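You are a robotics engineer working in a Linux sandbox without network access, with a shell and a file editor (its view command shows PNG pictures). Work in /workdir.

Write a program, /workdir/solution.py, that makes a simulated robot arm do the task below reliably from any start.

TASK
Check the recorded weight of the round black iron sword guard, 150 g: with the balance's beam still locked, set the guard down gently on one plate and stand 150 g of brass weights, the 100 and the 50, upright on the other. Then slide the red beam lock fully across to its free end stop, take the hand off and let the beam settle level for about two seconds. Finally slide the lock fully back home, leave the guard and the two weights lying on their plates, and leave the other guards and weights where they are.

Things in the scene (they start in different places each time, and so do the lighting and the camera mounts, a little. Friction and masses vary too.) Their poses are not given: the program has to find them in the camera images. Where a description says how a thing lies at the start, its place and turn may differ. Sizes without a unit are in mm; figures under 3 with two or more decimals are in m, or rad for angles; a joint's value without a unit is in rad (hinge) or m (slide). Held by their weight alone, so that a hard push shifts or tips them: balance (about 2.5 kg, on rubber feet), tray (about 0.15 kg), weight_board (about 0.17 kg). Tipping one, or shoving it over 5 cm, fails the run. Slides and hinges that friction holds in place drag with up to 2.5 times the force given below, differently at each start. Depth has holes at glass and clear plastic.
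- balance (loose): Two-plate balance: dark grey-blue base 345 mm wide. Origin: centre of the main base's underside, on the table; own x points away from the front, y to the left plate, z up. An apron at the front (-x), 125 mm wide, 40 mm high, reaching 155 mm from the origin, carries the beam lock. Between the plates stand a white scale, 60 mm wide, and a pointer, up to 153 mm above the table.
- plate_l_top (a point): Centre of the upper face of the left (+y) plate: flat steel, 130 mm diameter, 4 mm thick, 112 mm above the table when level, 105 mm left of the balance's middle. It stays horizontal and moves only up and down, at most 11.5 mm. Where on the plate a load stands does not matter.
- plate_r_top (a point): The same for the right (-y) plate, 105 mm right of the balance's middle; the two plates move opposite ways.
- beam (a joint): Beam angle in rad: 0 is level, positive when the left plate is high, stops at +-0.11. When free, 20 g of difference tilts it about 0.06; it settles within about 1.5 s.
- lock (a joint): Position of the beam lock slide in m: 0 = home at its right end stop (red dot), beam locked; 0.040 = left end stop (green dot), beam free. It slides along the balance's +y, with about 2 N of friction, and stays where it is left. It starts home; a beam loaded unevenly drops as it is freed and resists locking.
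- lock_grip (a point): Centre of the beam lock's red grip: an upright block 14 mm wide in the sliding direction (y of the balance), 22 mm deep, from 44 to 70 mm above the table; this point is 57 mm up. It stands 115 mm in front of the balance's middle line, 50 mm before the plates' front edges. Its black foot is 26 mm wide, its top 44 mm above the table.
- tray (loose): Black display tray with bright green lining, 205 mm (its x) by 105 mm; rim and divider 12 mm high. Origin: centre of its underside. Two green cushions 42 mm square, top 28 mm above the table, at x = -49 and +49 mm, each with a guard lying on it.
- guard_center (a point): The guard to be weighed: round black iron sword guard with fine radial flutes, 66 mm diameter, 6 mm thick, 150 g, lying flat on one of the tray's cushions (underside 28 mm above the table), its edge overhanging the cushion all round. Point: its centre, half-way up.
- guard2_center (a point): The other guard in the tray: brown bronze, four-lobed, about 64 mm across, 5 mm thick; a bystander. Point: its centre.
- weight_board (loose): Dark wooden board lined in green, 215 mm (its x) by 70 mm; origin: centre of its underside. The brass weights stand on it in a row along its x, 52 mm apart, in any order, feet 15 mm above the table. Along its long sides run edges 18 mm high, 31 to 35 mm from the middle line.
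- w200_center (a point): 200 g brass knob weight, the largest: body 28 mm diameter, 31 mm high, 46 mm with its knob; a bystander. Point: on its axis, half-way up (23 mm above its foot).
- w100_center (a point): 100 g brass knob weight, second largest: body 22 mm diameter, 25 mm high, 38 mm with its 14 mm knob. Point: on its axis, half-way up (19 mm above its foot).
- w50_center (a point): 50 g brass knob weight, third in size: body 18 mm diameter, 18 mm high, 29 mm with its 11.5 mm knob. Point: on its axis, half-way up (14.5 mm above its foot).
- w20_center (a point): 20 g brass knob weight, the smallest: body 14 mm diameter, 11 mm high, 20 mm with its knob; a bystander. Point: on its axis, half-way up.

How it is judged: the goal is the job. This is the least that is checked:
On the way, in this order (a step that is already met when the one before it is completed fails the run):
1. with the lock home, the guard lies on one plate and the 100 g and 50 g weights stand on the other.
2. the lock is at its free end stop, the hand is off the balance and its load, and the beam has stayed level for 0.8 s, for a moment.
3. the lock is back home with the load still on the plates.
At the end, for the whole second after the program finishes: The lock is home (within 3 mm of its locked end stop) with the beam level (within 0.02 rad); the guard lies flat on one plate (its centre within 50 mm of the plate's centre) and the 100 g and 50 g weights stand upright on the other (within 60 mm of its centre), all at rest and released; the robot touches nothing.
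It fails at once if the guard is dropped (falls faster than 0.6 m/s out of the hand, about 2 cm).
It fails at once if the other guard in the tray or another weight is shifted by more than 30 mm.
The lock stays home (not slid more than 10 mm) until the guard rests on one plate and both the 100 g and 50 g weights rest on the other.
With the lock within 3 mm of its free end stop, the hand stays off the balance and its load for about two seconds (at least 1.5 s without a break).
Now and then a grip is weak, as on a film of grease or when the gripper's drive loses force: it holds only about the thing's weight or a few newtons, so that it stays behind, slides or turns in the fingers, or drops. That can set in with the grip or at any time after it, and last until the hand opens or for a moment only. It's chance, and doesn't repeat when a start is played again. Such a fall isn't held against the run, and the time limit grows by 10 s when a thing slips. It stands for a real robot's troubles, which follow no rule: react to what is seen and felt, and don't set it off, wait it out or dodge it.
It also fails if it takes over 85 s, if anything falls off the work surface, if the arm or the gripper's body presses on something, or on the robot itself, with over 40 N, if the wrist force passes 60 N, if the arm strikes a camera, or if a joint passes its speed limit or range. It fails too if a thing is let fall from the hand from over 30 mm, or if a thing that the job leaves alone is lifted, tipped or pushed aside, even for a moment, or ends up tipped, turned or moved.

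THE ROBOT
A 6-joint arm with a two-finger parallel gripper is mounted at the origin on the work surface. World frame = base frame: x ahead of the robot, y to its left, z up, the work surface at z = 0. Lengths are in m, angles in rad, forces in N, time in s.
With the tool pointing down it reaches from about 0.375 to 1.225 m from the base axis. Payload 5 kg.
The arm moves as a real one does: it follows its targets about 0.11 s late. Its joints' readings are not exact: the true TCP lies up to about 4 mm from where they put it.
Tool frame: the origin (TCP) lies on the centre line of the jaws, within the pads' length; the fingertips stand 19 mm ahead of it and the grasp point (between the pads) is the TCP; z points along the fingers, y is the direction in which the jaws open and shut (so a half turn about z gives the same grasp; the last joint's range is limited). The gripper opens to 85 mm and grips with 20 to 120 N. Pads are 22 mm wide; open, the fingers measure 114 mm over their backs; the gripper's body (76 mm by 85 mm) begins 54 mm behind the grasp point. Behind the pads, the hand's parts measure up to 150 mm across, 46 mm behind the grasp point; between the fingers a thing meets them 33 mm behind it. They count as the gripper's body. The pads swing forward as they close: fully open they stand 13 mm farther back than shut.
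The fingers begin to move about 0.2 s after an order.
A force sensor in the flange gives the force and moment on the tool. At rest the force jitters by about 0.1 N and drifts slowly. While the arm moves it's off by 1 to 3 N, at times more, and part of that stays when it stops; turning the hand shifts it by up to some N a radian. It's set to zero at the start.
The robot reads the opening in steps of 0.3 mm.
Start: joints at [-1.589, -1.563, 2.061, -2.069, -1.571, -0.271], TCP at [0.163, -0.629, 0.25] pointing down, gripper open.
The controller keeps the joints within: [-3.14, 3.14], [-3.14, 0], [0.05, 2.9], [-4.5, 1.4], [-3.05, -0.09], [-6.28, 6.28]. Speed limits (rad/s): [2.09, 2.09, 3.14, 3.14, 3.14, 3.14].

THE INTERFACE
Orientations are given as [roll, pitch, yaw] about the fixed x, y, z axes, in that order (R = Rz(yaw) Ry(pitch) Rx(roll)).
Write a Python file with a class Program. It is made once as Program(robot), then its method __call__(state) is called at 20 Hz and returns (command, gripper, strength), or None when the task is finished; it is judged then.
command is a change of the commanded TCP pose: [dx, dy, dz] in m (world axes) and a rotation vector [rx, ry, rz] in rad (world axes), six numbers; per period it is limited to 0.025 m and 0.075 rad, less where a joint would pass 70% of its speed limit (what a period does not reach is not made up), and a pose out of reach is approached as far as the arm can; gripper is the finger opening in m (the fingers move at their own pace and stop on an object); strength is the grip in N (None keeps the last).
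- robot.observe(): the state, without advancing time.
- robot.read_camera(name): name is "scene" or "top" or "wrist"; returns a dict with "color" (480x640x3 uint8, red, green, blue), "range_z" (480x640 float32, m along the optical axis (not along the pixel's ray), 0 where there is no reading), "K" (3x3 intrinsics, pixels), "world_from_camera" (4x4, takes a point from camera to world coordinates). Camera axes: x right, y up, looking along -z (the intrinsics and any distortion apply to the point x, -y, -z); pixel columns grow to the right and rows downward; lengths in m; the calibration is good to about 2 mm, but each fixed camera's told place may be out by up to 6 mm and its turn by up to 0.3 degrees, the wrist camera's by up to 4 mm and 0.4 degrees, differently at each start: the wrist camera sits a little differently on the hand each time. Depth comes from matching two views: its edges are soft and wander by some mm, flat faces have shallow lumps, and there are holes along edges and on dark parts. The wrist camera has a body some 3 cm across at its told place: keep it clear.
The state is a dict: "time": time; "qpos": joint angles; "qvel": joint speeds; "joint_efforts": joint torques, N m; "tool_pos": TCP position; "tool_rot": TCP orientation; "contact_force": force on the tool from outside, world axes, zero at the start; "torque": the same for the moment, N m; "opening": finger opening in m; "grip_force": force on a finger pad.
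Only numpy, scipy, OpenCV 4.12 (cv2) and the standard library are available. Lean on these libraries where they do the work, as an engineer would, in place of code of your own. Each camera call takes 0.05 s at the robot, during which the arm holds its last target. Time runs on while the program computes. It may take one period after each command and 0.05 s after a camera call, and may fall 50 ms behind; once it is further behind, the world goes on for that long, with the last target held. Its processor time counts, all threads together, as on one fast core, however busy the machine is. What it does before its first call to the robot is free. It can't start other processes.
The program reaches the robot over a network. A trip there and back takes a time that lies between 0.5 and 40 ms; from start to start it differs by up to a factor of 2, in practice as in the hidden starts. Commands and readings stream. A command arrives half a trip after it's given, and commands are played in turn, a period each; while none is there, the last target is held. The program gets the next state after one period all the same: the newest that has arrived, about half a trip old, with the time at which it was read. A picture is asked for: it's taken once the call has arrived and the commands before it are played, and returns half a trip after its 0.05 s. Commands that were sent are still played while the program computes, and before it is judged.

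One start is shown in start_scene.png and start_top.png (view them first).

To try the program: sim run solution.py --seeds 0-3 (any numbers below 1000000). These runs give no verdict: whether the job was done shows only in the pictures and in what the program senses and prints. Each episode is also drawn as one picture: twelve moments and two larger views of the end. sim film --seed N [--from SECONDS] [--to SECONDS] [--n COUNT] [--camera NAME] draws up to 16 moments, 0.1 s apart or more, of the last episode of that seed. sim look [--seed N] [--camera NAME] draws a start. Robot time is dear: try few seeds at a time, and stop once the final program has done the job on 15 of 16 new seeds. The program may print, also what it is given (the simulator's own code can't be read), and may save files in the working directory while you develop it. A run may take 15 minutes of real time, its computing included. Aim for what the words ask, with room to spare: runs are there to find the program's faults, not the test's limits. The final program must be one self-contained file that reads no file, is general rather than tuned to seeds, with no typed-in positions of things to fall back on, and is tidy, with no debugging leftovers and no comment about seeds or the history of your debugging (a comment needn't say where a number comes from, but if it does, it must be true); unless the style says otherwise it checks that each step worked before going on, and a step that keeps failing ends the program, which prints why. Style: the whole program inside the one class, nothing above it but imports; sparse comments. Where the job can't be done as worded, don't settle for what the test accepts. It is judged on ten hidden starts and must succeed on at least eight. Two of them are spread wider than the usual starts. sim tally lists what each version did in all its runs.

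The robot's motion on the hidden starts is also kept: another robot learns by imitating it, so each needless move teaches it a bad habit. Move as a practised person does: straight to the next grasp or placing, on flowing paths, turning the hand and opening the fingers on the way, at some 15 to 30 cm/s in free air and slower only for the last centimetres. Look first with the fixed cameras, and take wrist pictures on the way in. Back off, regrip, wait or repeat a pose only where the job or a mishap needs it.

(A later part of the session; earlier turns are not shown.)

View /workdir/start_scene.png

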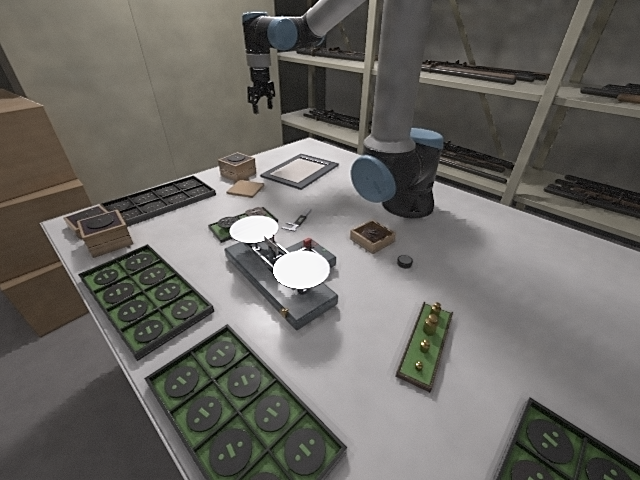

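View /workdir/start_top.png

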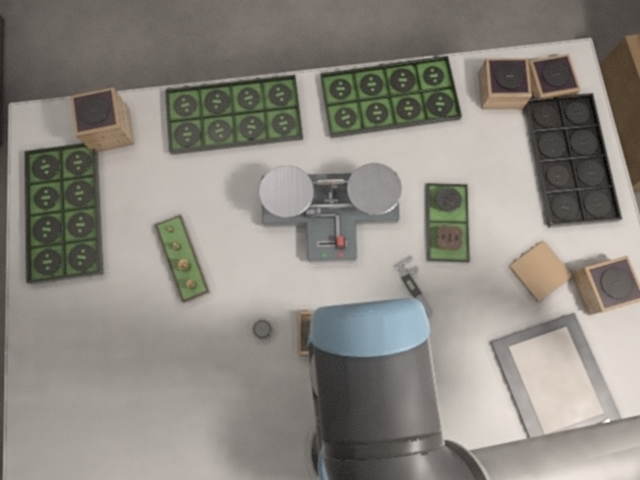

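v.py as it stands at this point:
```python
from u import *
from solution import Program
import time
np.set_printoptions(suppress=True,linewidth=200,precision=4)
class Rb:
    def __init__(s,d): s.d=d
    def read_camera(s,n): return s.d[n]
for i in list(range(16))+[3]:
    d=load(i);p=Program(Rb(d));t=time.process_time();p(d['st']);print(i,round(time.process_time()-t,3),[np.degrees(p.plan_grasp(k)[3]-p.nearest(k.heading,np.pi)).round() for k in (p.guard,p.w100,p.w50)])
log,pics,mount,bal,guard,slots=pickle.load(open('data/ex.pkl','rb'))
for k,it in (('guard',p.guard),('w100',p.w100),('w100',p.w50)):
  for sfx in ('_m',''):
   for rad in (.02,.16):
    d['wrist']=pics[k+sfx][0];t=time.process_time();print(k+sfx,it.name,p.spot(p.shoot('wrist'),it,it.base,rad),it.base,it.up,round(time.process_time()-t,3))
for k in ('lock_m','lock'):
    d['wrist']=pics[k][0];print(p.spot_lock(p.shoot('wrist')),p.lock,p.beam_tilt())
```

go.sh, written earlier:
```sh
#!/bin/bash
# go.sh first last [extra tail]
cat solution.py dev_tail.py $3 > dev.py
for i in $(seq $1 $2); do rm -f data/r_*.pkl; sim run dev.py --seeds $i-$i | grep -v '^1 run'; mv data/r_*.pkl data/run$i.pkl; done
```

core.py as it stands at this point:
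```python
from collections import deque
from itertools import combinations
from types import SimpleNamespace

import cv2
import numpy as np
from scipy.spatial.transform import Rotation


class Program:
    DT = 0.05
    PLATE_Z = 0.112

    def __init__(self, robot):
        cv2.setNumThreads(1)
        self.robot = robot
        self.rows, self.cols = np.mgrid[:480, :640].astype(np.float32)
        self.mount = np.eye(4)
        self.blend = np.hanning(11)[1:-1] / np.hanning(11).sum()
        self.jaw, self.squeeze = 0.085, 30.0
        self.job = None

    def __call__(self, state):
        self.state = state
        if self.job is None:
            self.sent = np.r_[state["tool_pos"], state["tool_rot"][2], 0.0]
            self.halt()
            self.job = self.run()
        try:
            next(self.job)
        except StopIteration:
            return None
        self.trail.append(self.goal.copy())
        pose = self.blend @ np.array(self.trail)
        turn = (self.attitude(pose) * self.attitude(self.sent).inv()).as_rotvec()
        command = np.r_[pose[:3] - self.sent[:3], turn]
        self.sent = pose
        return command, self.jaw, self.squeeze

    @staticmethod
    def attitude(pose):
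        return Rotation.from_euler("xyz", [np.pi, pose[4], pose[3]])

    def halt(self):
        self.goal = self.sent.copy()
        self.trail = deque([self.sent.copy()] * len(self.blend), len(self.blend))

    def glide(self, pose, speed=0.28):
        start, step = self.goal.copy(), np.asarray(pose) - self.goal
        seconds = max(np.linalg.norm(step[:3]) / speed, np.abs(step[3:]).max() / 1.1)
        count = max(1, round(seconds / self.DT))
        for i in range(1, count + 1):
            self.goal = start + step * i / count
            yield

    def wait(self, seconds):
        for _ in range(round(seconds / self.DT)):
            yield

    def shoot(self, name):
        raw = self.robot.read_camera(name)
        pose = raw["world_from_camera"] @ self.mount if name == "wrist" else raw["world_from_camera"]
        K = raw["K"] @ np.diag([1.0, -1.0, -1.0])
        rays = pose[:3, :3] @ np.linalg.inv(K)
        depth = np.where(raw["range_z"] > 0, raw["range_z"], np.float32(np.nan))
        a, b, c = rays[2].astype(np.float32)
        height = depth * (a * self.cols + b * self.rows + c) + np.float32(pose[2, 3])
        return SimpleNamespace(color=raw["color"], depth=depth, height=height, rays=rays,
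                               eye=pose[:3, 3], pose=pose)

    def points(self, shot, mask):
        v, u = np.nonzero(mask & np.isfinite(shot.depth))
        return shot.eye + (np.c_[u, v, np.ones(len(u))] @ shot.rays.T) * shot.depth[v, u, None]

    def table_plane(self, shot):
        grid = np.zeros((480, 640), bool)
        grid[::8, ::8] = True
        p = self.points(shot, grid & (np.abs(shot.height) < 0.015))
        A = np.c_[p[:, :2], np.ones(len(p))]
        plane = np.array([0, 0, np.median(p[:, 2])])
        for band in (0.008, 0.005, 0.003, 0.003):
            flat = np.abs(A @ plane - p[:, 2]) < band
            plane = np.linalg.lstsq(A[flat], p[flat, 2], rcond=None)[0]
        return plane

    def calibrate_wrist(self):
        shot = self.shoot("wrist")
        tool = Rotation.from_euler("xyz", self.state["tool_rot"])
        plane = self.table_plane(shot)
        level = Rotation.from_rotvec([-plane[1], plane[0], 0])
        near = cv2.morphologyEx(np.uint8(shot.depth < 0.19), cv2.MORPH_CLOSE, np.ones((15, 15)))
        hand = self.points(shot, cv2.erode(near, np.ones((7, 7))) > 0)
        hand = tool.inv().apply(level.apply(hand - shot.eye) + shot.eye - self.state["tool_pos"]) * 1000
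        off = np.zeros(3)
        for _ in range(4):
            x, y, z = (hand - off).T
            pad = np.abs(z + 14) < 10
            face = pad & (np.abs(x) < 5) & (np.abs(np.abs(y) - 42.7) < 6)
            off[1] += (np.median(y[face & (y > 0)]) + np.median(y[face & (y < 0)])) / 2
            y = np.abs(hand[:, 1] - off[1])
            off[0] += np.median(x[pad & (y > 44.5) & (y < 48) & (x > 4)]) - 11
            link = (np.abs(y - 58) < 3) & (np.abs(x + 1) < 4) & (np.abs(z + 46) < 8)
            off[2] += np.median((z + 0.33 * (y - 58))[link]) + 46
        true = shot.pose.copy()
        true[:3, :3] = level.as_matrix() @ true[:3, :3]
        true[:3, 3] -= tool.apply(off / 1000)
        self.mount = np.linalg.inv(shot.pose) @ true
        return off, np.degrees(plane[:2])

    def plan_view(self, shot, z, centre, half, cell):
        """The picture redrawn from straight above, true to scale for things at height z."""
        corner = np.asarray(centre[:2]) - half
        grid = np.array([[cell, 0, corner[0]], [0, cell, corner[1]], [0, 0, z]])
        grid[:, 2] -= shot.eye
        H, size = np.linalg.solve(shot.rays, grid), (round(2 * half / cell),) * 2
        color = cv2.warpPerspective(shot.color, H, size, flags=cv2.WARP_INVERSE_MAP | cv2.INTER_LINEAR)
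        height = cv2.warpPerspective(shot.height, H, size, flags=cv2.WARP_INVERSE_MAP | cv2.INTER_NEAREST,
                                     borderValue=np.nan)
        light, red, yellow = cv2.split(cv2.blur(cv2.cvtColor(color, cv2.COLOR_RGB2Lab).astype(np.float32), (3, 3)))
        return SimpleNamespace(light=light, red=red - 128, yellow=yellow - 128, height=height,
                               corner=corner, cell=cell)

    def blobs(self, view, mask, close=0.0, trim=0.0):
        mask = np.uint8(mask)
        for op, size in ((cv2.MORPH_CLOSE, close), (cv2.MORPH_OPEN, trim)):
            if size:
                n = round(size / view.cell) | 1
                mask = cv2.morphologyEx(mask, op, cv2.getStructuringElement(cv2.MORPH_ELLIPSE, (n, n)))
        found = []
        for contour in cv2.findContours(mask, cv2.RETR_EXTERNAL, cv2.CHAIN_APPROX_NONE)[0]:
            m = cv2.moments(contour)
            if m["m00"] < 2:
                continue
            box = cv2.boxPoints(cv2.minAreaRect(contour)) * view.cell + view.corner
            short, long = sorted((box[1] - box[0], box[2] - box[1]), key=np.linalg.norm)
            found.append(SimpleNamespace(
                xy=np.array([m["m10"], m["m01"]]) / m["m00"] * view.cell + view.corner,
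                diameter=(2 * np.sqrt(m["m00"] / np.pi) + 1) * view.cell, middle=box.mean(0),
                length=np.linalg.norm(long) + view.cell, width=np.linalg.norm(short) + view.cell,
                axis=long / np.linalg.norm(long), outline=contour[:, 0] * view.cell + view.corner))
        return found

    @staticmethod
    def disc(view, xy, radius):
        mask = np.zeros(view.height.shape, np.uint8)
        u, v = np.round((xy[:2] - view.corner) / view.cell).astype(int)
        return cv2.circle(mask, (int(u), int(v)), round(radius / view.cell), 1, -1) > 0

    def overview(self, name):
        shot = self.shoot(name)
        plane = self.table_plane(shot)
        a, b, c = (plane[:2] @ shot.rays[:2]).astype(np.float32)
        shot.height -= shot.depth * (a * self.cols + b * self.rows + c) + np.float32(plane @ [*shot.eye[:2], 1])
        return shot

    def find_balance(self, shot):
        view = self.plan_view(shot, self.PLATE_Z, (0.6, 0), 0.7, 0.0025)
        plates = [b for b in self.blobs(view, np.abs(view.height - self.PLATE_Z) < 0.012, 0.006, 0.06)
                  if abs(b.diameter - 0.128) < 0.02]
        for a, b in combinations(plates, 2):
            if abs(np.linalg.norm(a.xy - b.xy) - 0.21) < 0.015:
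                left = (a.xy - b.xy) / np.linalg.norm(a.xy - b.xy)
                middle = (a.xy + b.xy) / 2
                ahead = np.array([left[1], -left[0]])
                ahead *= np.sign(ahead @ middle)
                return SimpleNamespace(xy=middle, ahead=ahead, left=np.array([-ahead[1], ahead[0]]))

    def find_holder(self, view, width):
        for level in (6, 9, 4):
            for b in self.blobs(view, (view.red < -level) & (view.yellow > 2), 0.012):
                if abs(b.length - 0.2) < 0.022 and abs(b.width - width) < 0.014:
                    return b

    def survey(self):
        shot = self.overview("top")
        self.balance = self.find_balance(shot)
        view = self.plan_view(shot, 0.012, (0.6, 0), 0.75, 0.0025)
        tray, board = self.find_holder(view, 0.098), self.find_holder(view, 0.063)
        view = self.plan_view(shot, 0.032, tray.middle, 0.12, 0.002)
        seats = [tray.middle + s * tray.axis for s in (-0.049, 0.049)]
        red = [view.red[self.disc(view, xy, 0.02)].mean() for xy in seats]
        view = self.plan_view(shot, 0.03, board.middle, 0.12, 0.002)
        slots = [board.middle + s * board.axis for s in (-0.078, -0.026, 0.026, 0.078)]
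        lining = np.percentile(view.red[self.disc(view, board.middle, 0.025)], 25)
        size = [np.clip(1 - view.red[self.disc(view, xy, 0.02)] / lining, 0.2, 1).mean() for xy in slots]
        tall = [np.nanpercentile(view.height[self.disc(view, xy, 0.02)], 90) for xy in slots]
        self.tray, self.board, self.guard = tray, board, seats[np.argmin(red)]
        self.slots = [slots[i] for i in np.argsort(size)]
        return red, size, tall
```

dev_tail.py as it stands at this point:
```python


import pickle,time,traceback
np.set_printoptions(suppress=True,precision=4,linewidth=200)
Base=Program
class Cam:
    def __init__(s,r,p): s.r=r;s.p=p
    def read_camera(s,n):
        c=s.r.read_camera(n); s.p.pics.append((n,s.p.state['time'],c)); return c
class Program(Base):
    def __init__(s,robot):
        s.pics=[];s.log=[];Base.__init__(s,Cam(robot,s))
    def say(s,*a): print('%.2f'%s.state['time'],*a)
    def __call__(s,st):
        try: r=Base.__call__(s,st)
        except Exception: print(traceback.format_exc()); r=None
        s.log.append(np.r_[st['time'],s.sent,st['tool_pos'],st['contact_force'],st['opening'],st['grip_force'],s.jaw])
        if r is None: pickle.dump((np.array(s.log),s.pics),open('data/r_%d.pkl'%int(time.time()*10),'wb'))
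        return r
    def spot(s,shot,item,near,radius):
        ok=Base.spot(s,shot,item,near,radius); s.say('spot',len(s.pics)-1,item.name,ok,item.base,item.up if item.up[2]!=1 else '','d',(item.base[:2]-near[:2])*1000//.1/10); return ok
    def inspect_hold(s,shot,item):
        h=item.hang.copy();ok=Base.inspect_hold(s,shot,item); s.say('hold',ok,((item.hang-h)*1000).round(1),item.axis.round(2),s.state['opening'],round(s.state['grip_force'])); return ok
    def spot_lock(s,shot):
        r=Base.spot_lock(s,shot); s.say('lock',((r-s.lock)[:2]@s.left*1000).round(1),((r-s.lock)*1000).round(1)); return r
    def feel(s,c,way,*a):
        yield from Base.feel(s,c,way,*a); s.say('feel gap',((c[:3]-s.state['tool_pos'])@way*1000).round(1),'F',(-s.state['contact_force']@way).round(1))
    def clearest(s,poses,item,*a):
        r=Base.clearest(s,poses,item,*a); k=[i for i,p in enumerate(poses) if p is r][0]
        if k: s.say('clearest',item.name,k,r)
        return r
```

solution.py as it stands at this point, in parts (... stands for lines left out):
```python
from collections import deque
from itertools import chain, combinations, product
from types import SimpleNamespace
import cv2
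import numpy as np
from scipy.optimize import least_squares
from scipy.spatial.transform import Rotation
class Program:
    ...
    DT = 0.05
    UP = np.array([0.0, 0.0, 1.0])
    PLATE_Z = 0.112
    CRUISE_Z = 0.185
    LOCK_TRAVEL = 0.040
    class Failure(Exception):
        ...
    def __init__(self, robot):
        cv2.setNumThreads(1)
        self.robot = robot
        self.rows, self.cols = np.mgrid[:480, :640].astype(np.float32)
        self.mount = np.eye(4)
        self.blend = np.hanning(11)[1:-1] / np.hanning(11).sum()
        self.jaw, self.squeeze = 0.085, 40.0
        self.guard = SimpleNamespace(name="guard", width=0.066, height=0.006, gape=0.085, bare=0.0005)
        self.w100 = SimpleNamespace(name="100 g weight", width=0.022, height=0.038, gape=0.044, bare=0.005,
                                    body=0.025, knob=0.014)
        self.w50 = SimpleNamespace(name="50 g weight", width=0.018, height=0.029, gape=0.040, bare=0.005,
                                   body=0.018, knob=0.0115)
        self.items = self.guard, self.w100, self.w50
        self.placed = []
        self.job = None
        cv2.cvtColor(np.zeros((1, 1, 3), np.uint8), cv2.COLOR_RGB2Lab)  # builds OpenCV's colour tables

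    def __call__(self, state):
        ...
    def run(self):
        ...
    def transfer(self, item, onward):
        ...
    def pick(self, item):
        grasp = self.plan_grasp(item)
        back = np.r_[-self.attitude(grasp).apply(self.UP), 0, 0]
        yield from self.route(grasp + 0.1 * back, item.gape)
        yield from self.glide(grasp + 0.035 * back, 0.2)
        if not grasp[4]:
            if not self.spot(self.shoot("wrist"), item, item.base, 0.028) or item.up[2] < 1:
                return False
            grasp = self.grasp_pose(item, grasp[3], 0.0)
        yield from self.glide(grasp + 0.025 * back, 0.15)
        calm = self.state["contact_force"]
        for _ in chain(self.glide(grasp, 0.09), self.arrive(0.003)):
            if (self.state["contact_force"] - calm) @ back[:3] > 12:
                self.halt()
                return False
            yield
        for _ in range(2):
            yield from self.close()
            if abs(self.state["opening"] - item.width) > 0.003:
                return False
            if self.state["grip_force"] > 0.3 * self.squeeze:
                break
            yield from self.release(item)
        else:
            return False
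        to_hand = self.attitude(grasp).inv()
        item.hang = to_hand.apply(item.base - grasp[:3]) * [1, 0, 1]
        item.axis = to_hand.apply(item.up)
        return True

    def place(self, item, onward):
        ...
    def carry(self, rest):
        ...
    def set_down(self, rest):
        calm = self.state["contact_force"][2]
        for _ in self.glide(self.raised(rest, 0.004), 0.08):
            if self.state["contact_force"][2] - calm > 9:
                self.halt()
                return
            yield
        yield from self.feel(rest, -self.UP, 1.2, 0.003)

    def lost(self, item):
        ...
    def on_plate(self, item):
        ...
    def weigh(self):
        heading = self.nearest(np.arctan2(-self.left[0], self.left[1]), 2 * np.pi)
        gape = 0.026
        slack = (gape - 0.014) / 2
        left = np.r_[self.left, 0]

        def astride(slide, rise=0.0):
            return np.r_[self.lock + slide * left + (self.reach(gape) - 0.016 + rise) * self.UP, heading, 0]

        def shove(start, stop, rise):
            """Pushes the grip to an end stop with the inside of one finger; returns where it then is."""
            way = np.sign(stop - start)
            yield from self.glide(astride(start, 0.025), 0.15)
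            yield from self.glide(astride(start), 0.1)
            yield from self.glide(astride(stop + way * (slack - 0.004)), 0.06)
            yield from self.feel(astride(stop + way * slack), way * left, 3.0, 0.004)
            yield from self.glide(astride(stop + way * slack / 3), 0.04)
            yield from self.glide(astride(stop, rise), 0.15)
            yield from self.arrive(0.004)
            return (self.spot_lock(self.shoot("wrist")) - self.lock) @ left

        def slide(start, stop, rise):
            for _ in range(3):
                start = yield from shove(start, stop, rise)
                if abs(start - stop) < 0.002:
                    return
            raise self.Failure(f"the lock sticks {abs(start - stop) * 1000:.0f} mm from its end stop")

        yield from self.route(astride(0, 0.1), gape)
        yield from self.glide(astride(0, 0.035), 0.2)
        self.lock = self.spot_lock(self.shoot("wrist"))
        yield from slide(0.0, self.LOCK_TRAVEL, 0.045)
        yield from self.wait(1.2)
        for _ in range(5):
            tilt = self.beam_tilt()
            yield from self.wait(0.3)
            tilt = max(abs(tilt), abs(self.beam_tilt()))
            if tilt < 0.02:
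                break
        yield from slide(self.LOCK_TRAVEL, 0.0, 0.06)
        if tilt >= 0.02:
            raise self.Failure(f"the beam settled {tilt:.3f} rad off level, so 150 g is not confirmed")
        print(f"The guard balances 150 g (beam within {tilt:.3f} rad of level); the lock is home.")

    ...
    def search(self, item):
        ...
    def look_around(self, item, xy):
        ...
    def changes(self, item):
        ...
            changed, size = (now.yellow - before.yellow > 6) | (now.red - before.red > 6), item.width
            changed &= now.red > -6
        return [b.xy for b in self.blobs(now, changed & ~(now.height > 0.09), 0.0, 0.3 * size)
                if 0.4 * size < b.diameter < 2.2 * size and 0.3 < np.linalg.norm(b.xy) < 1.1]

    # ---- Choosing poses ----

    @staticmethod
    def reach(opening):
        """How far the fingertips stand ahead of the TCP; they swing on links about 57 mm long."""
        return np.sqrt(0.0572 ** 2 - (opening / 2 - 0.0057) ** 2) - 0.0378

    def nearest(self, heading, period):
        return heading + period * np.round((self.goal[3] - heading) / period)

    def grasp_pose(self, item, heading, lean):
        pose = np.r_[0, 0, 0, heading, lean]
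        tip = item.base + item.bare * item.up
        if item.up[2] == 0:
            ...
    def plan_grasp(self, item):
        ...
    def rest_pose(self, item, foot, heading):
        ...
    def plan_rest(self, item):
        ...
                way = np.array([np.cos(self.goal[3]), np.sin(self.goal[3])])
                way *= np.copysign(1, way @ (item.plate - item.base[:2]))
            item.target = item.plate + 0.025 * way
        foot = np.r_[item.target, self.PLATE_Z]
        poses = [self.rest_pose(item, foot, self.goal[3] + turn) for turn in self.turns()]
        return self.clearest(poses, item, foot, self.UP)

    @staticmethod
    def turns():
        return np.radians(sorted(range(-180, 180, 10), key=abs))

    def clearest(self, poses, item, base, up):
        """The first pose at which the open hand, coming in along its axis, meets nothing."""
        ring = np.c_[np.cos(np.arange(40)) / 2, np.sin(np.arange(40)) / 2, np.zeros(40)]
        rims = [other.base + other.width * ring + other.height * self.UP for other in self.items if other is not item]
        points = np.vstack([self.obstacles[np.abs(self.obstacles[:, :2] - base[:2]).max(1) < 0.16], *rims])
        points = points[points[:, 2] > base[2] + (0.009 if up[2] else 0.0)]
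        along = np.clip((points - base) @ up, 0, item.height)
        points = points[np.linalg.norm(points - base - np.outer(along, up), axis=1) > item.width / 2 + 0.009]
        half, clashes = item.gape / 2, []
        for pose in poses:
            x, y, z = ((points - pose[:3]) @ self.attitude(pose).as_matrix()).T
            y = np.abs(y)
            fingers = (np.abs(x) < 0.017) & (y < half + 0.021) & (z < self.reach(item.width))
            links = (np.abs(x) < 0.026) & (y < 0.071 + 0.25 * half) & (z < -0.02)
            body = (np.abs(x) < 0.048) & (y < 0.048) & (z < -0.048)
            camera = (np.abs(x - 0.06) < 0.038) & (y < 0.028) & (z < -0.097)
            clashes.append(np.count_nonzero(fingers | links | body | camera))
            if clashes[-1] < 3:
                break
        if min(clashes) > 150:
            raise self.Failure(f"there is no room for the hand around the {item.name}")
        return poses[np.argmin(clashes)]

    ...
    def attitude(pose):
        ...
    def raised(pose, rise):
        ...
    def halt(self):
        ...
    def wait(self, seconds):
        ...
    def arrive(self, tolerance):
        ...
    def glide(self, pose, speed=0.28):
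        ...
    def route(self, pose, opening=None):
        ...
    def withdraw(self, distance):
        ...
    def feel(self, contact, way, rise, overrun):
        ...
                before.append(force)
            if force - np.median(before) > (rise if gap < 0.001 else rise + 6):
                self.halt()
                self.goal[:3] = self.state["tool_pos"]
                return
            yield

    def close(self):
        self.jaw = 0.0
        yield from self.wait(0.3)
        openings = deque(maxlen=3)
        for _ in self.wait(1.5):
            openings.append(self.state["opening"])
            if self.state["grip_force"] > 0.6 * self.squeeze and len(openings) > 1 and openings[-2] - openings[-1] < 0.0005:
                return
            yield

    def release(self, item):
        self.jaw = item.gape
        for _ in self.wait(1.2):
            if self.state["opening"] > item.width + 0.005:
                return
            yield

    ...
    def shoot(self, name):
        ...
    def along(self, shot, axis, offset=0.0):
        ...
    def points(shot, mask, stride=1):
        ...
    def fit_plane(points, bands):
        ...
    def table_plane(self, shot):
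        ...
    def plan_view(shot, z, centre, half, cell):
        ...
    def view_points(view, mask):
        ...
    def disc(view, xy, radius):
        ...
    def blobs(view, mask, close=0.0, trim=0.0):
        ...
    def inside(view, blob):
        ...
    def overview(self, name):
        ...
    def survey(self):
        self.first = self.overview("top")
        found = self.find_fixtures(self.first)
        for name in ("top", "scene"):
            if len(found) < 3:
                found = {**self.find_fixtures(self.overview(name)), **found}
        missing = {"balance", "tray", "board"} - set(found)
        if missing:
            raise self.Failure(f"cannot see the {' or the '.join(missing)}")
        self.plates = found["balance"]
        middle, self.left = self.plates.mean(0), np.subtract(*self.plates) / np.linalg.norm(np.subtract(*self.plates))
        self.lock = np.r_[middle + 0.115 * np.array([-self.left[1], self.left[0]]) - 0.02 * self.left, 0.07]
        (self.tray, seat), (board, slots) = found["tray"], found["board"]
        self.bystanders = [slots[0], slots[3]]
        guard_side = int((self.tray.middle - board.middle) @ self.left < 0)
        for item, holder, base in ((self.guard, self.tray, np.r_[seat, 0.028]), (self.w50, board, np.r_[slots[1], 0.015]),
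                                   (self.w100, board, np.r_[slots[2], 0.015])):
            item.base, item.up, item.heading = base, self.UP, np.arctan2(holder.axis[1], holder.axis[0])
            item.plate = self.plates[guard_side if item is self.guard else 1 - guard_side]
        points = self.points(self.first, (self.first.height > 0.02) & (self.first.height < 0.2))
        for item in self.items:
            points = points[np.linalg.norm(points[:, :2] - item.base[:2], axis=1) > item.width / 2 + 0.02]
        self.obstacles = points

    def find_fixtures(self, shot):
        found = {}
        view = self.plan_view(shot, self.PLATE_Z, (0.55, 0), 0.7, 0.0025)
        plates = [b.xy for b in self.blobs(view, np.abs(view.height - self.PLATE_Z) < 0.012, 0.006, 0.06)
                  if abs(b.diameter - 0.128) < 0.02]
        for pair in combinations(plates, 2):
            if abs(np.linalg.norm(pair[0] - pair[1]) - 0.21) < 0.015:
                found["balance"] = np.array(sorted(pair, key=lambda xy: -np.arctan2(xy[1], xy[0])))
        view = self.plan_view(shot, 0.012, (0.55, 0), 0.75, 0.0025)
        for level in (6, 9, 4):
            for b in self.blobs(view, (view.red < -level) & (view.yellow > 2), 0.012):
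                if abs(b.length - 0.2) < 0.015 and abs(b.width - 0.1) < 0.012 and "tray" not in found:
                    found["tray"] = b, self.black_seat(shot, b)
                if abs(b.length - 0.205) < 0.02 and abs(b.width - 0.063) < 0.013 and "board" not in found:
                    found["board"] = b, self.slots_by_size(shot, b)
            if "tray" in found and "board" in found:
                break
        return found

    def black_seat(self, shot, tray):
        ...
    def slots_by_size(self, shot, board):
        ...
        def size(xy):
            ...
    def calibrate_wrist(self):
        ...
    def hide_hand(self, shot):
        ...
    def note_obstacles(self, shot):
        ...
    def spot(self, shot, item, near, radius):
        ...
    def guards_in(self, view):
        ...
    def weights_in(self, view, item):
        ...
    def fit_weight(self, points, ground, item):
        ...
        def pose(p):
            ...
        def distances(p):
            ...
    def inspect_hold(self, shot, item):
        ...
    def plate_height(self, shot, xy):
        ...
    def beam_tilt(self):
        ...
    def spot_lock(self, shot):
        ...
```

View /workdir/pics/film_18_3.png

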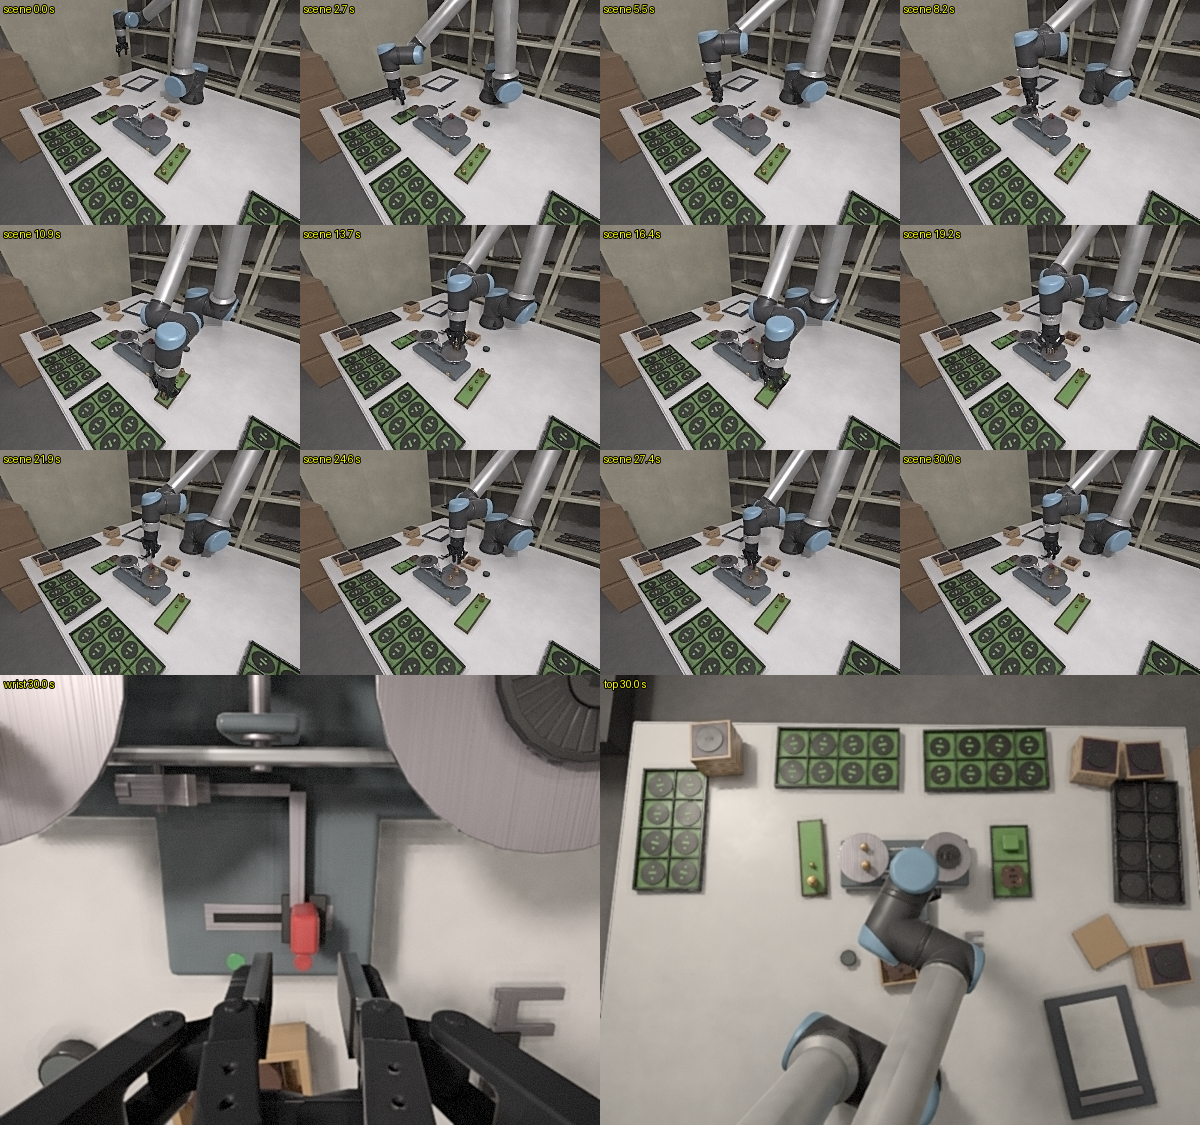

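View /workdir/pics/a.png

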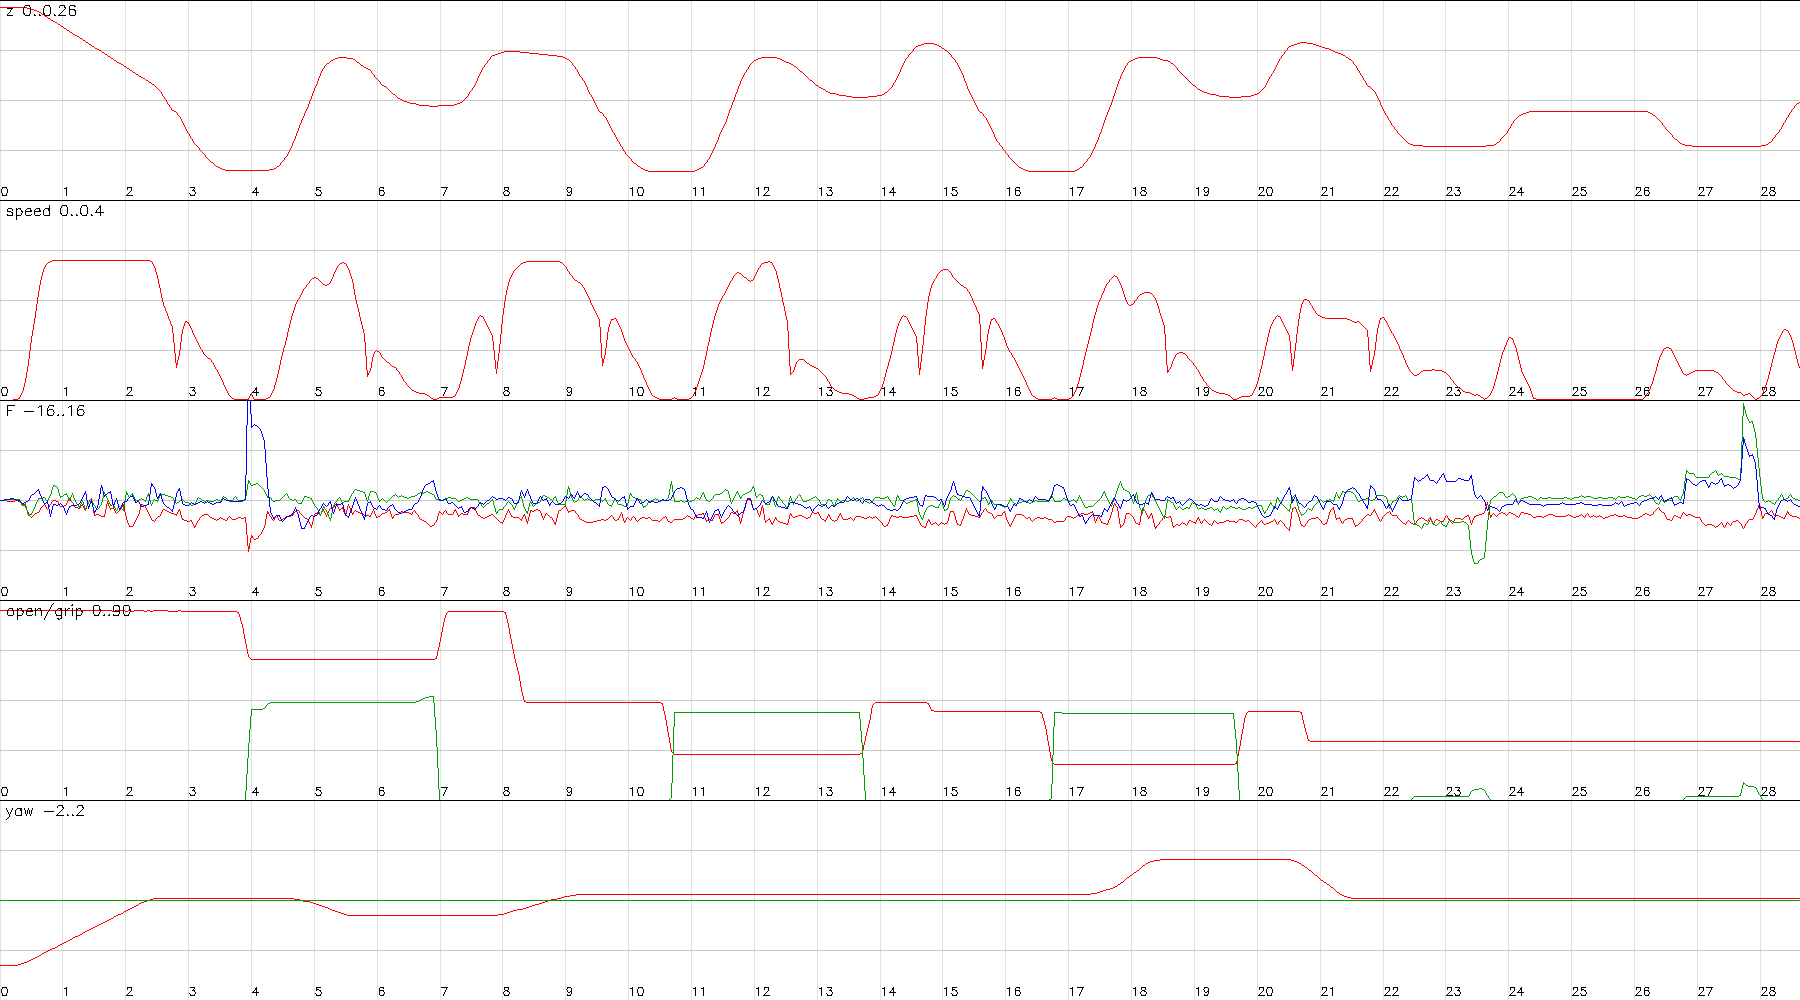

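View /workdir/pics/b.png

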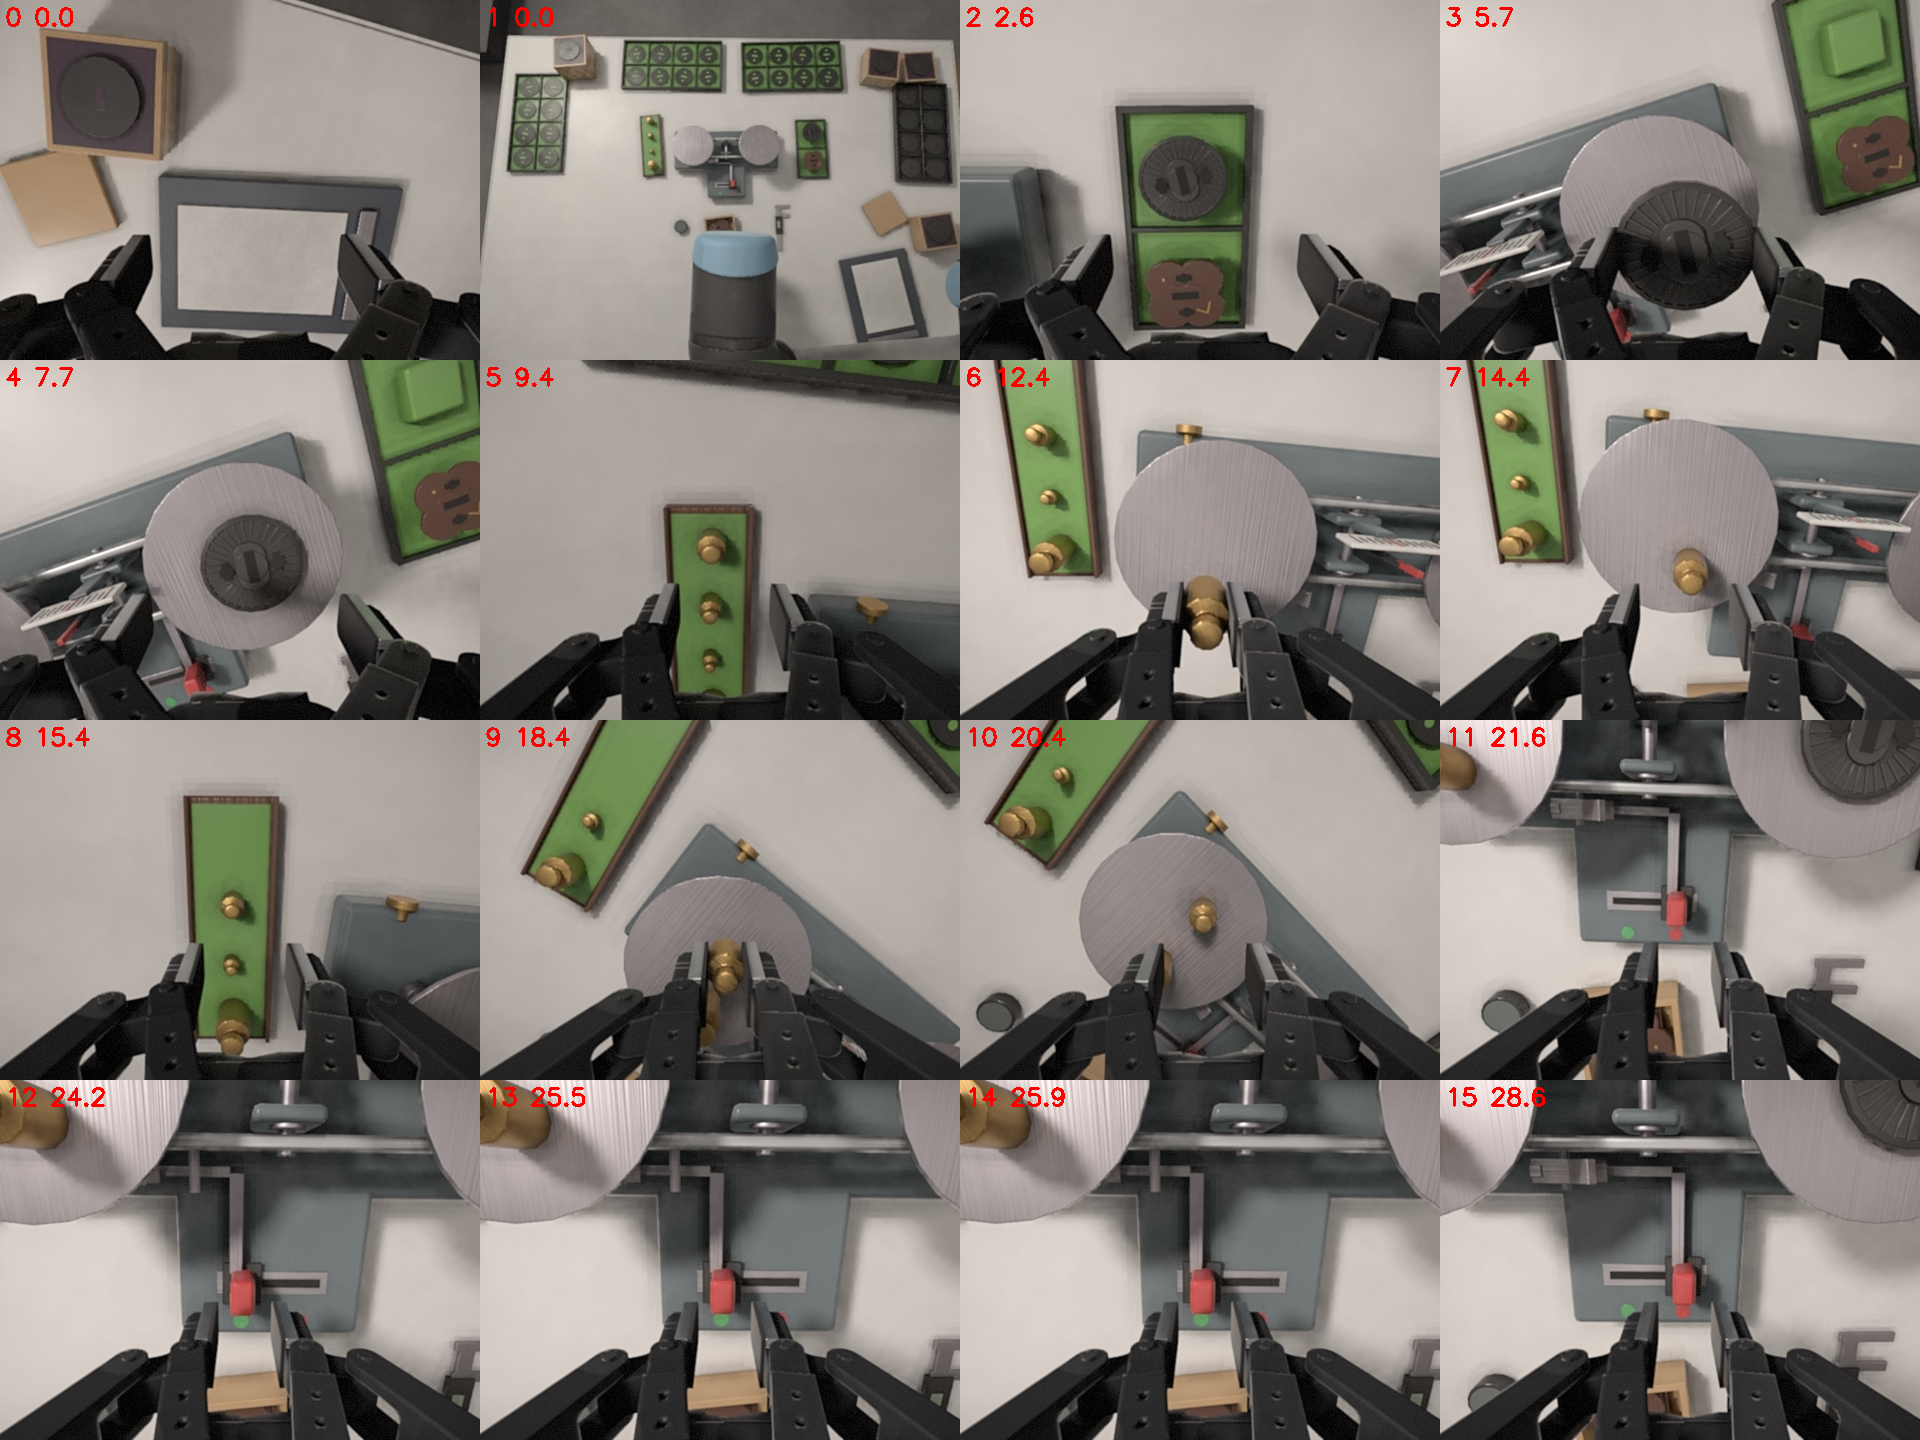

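```bash
cd /workdir; cat > ed.py <<'E'
s=open('solution.py').read()
def rep(a,b):
    global s
    assert s.count(a)==1,a
    s=s.replace(a,b); open('solution.py','w').write(s)
def between(a,b,new):
    global s
    i=s.index(a);j=s.index(b,i); s=s[:i]+new+s[j:]; open('solution.py','w').write(s)
E
python3 - <<'E'
from ed import *
rep("0.085, 40.0","0.085, 30.0")
rep('''abs(self.state["opening"] - item.width) > 0.003''','''not -0.0045 < self.state["opening"] - item.width < 0.002''')
rep("(z < -0.02)","(z < -0.036)")
rep("self.arrive(0.003))","self.arrive(0.006))")
between("        points = self.points(self.first, (self.first","    def find_fixtures",'''        points = self.points(self.first, (self.first.height > 0.028) & (self.first.height < 0.2))
        for xy, radius in zip([seat, *slots], (0.053, 0.04, 0.04, 0.04, 0.04)):
            points = points[np.linalg.norm(points[:, :2] - xy, axis=1) > radius]
        self.obstacles = np.r_[points, self.rim(np.r_[slots[0], 0.035], 0.014), self.rim(np.r_[slots[3], 0.061], 0.028)]

''')
between("        ring = np.c_[np.cos(np.arange(40))","        points = np.vstack",'''        rims = [self.rim(other.base + other.height * other.up, other.width) for other in self.items if other is not item]
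''')
rep('''    def clearest(''','''    @staticmethod
    def rim(centre, diameter):
        angles = np.linspace(0, 2 * np.pi, 40)
        return centre + diameter / 2 * np.c_[np.cos(angles), np.sin(angles), 0 * angles]

    def clearest(''')
rep('''            yield from self.glide(astride(stop + way * (slack - 0.004)), 0.06)
            yield from self.feel(astride(stop + way * slack), way * left, 3.0, 0.004)
''','''            yield from self.glide(astride(start + way * slack), 0.025)
            yield from self.glide(astride(stop + way * (slack - 0.003)), 0.06)
            yield from self.feel(astride(stop + way * slack), way * left, speed=0.008, doubt=0.002, rise=3.0)
''')
rep("self.feel(rest, -self.UP, 1.2, 0.003)","self.feel(rest, -self.UP, speed=0.014, doubt=0.001, rise=1.2)")
between("    def feel(","    def close(",'''    def feel(self, contact, way, speed, doubt, rise):
        """Creeps through an expected contact and stops where the force rises."""
        before = deque(maxlen=7)
        for _ in chain(self.glide(contact + np.r_[(0.002 + doubt) * way, 0, 0], speed), self.wait(0.45)):
            due = (contact[:3] - self.state["tool_pos"]) @ way < doubt
            force = -self.state["contact_force"] @ way
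            if not due or not before:
                before.append(force)
            if force - np.median(before) > (rise if due else rise + 6):
                self.halt()
                self.goal[:3] = self.state["tool_pos"]
                return
            yield

''')
rep("self.wait(1.2)\n        for _ in range(5)","self.wait(1.0)\n        for _ in range(5)")
E
sed -i 's/def feel(s,c,way,\*a):/def feel(s,c,way,**a):/; s/Base.feel(s,c,way,\*a)/Base.feel(s,c,way,**a)/' dev_tail.py
python3 v.py | sed 's/np.float64//g' | head -16 | tr '\n' ' '; ./go.sh 4 9
```

```text
0 0.039 [(0.0), (0.0), (0.0)] 1 0.037 [(0.0), (0.0), (0.0)] 2 0.039 [(0.0), (0.0), (0.0)] 3 0.037 [(0.0), (0.0), (0.0)] 4 0.041 [(0.0), (0.0), (0.0)] 5 0.041 [(0.0), (0.0), (0.0)] 6 0.037 [(0.0), (0.0), (0.0)] 7 0.036 [(0.0), (0.0), (0.0)] 8 0.036 [(0.0), (0.0), (0.0)] 9 0.038 [(0.0), (0.0), (0.0)] 10 0.044 [(0.0), (0.0), (0.0)] 11 0.044 [(0.0), (0.0), (0.0)] 12 0.048 [(0.0), (0.0), (0.0)] 13 0.043 [(0.0), (0.0), (0.0)] 14 0.047 [(0.0), (0.0), (0.0)] 15 0.031 [(0.0), (0.0), (0.0)] seed 4: ran (29.46 s)
  peaks (forces smoothed over 0.04 s; joint_speed as a share of its limit): {'wrist_N': 13.05, 'joint_speed': 0.27}
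  printed:
    2.07 spot 2 guard True [ 0.4648 -0.3333  0.0252]  d [8.9 4.3]
    5.11 hold True [ 0.  -0.   0.5] [ 0.  0. -1.] 0.063648 33
    6.15 feel gap -0.3 F 0.4
    7.15 spot 4 guard True [ 0.6136 -0.141   0.1077]  d [ 0.1 -0.3]
    8.94 spot 5 100 g weight True [0.5066 0.2588 0.0123]  d [-0.9  2.2]
    11.99 hold True [0. 0. 0.] [ 0.  0. -1.] 0.020944 30
    13.04 feel gap -0.3 F 0.6
    13.99 spot 7 100 g weight True [0.6621 0.0605 0.1112]  d [ 0.2 -0.2]
    14.98 spot 8 50 g weight True [0.6566 0.2128 0.0122]  d [-0.4  0.8]
    17.77 hold True [0. 0. 0.] [ 0.  0. -1.] 0.01632 30
    18.82 feel gap -0.3 F 1.8
    19.77 spot 10 50 g weight True [0.6142 0.0744 0.1091]  d [ 0.2 -0.7]
    20.62 lock 1.8 [ 6.7  1.  -3.1]
    22.72 feel gap 0.1 F 10.5
    23.52 lock 40.1 [ 4.7 39.8  0.4]
    27.14 feel gap 0.0 F 7.1
    28.04 lock 0.1 [0.  0.1 0.2]
    The guard balances 150 g (beam within 0.010 rad of level); the lock is home.
seed 4 drawn, picture: /workdir/pics/film_19_4.png
seed 5: ran (31.01 s)
  peaks (forces smoothed over 0.04 s; joint_speed as a share of its limit): {'wrist_N': 9.13, 'joint_speed': 0.37}
  printed:
    2.02 spot 2 100 g weight True [ 0.4784 -0.3643  0.012 ]  d [6.3 6.2]
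    3.36 clearest 100 g weight 10 [ 0.6861 -0.0597  0.1362  0.6277 -0.    ]
    5.41 hold True [0. 0. 0.] [ 0.  0. -1.] 0.020944 29
    6.60 feel gap -2.1 F 0.6
    7.55 spot 4 100 g weight True [ 0.6864 -0.0597  0.1082]  d [0.3 0. ]
    9.14 spot 5 50 g weight True [ 0.5732 -0.3889  0.0119]  d [0.3 6.7]
    10.44 clearest 50 g weight 1 [ 0.6375 -0.0477  0.1363 -0.4195 -0.    ]
    12.44 hold True [0. 0. 0.] [ 0.  0. -1.] 0.016592 26
    13.54 feel gap -0.3 F 0.8
    14.49 spot 7 50 g weight True [ 0.637  -0.048   0.1078]  d [-0.6 -0.3]
    15.98 spot 8 guard True [0.538  0.2639 0.0245]  d [-2.   5.8]
    17.27 clearest guard 7 [ 0.6761  0.1534  0.125  -0.8152 -0.    ]
    18.88 hold True [ 0.  -0.  -0.2] [ 0.  0. -1.] 0.063648 33
    19.87 feel gap 0.4 F 1.1
    20.87 spot 10 guard True [0.6756 0.1532 0.1084]  d [-0.6 -0.3]
    22.12 lock 2.8 [ 2.   2.7 -3.4]
    24.32 feel gap -0.6 F 14.3
    25.17 lock 41.0 [ 3.1 40.9  0.3]
    28.69 feel gap 0.9 F 5.2
    29.59 lock 0.5 [0.4 0.5 0.2]
    The guard balances 150 g (beam within 0.010 rad of level); the lock is home.
seed 5 drawn, picture: /workdir/pics/film_20_5.png
seed 6: ran (31.96 s)
  peaks (forces smoothed over 0.04 s; joint_speed as a share of its limit): {'wrist_N': 11.83, 'joint_speed': 0.26}
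  printed:
    2.12 spot 2 100 g weight True [ 0.488  -0.3528  0.0123]  d [-0.6  7.2]
    3.41 clearest 100 g weight 8 [ 0.64   -0.0251  0.1362  0.6981 -0.    ]
    5.46 hold True [0. 0. 0.] [ 0.  0. -1.] 0.020944 29
    6.70 feel gap -2.4 F 1.1
    7.65 spot 4 100 g weight True [ 0.6402 -0.0254  0.1084]  d [ 0.2 -0.3]
    9.34 spot 5 50 g weight True [ 0.4373 -0.358   0.0121]  d [0.8 1.9]
    12.69 hold True [0. 0. 0.] [ 0.  0. -1.] 0.01632 30
    13.84 feel gap -0.9 F 2.2
    14.79 spot 7 50 g weight True [ 0.5895 -0.0251  0.108 ]  d [-0.5 -0.3]
    16.83 spot 8 guard True [0.4277 0.4334 0.0247]  d [3.2 4.8]
    20.07 hold True [ 0.  -0.  -0.1] [ 0.  0. -1.] 0.063648 33
    21.12 feel gap -0.3 F 0.8
    22.12 spot 10 guard True [0.6226 0.1822 0.1088]  d [-0.3 -1.1]
    23.02 lock 2.3 [ 3.3  2.2 -3.3]
    25.22 feel gap -0.6 F 12.5
    26.07 lock 40.5 [ 1.5 40.5  0.4]
    29.64 feel gap 0.7 F 11.5
    30.54 lock -0.1 [-0.1 -0.1  0.4]
    The guard balances 150 g (beam within 0.006 rad of level); the lock is home.
seed 6 drawn, picture: /workdir/pics/film_21_6.png
seed 7: ran (33.99 s)
  peaks (forces smoothed over 0.04 s; joint_speed as a share of its limit): {'wrist_N': 9.86, 'joint_speed': 0.38}
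  printed:
    2.19 spot 2 guard True [ 0.556  -0.3832  0.0251]  d [-0.8  5. ]
    5.12 hold True [ 0.  -0.   0.5] [ 0.  0. -1.] 0.063648 33
    6.16 feel gap -0.5 F 0.8
    7.11 spot 4 guard True [ 0.6505 -0.1643  0.1077]  d [-0.4  0.9]
    9.34 spot 5 100 g weight True [0.5386 0.3763 0.0127]  d [-2.2  4.9]
    12.62 hold True [0. 0. 0.] [ 0.  0. -1.] 0.020944 30
    13.65 feel gap -0.4 F 0.5
    14.60 spot 7 100 g weight True [0.6889 0.0455 0.1114]  d [0.3 0.8]
    16.23 spot 8 50 g weight True [0.4848 0.3729 0.0127]  d [-4.   3.2]
    17.51 clearest 50 g weight 1 [ 0.6386  0.0421  0.1363 -3.2839 -0.    ]
    19.56 hold True [0. 0. 0.] [ 0.  0. -1.] 0.01632 30
    20.74 feel gap -2.1 F 1.3
    21.69 spot 10 50 g weight True [0.6394 0.0428 0.1099]  d [0.7 0.6]
    25.23 lock 5.4 [ 1.7  5.3 -2.9]
    27.41 feel gap -0.7 F 5.8
    28.26 lock 40.9 [ 2.9 40.8  0.1]
    31.69 feel gap 1.2 F 9.0
    32.59 lock 0.5 [0.3 0.5 0.1]
    The guard balances 150 g (beam within 0.002 rad of level); the lock is home.
seed 7 drawn, picture: /workdir/pics/film_22_7.png
seed 8: ran (36.14 s)
  peaks (forces smoothed over 0.04 s; joint_speed as a share of its limit): {'wrist_N': 14.12, 'joint_speed': 0.31}
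  printed:
    1.87 spot 2 100 g weight True [ 0.3729 -0.34    0.0126]  d [-0.4  8.9]
    3.16 clearest 100 g weight 14 [ 0.6693 -0.0748  0.1362  1.0436 -0.    ]
    The 100 g weight is not where it should be; looking for it.
    5.21 spot 3 100 g weight True [ 0.3729 -0.3393  0.0128]  d [-2.1 -1.1]
    5.55 spot 4 100 g weight True [ 0.3729 -0.3392  0.0128]  d [-2.1 -1. ]
    6.19 spot 5 100 g weight True [ 0.3727 -0.3392  0.0126]  d [-0.3  0. ]
    7.49 clearest 100 g weight 14 [ 0.6693 -0.0748  0.1362  1.0436 -0.    ]
    9.64 hold True [0. 0. 0.] [ 0.  0. -1.] 0.020944 29
    10.99 feel gap -2.8 F 1.5
    11.94 spot 7 100 g weight True [ 0.6694 -0.0749  0.1087]  d [ 0.  -0.2]
    13.63 spot 8 50 g weight True [ 0.4241 -0.3491  0.0126]  d [-0.4  8.9]
    14.93 clearest 50 g weight 10 [ 0.6201 -0.0659  0.1363  0.6946 -0.    ]
    16.93 hold True [0. 0. 0.] [ 0.  0. -1.] 0.01632 30
    18.02 feel gap -0.3 F 0.8
    18.97 spot 10 50 g weight True [ 0.62   -0.0661  0.1082]  d [-0.1 -0.3]
    20.97 spot 11 guard True [0.3746 0.3571 0.0251]  d [-4.5  8.8]
    22.32 clearest guard 4 [0.6273 0.1357 0.125  0.3768 0.    ]
    24.32 hold True [-0.  -0.   0.6] [-0.  0. -1.] 0.063648 33
    25.31 feel gap 0.4 F 0.7
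    26.31 spot 13 guard True [0.6269 0.1354 0.1095]  d [-0.5 -0.3]
    27.20 lock 7.0 [ 3.6  7.3 -2.9]
    29.39 feel gap -0.6 F 10.0
    30.24 lock 40.7 [-3.2 40.6  0.1]
    33.83 feel gap 0.7 F 13.3
    34.73 lock 0.0 [0.2 0.  0.3]
    The guard balances 150 g (beam within 0.002 rad of level); the lock is home.
seed 8 drawn, picture: /workdir/pics/film_23_8.png
seed 9: ran (31.36 s)
  peaks (forces smoothed over 0.04 s; joint_speed as a share of its limit): {'wrist_N': 12.66, 'joint_speed': 0.26}
  printed:
    2.22 spot 2 100 g weight True [ 0.5333 -0.3759  0.0129]  d [-6.8  0.2]
    5.46 hold True [0. 0. 0.] [ 0.  0. -1.] 0.020944 30
    6.60 feel gap -1.6 F 0.2
    7.55 spot 4 100 g weight True [ 0.6743 -0.0855  0.1085]  d [-0.2 -0.3]
    9.19 spot 5 50 g weight True [ 0.4288 -0.3637  0.0125]  d [-7.4  8.1]
    12.49 hold True [0. 0. 0.] [ 0.  0. -1.] 0.01632 30
    13.64 feel gap -0.9 F 1.8
    14.59 spot 7 50 g weight True [ 0.6248 -0.0833  0.1083]  d [ 0.2 -0.5]
    16.38 spot 8 guard True [0.3535 0.2578 0.0253]  d [-6.3  4.3]
    19.62 hold True [ 0.  -0.   0.3] [ 0.  0. -1.] 0.063648 33
    20.62 feel gap 0.4 F 0.2
    21.62 spot 10 guard True [0.6352 0.1253 0.1101]  d [-1.  -0.7]
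    22.52 lock -3.7 [-3.7 -3.9 -2.7]
    24.62 feel gap 0.0 F 2.9
    25.42 lock 40.4 [-3.  40.3  0.3]
    29.04 feel gap 0.1 F 14.9
    29.94 lock -0.1 [-0.  -0.1  0.3]
    The guard balances 150 g (beam within 0.004 rad of level); the lock is home.
seed 9 drawn, picture: /workdir/pics/film_24_9.png
```

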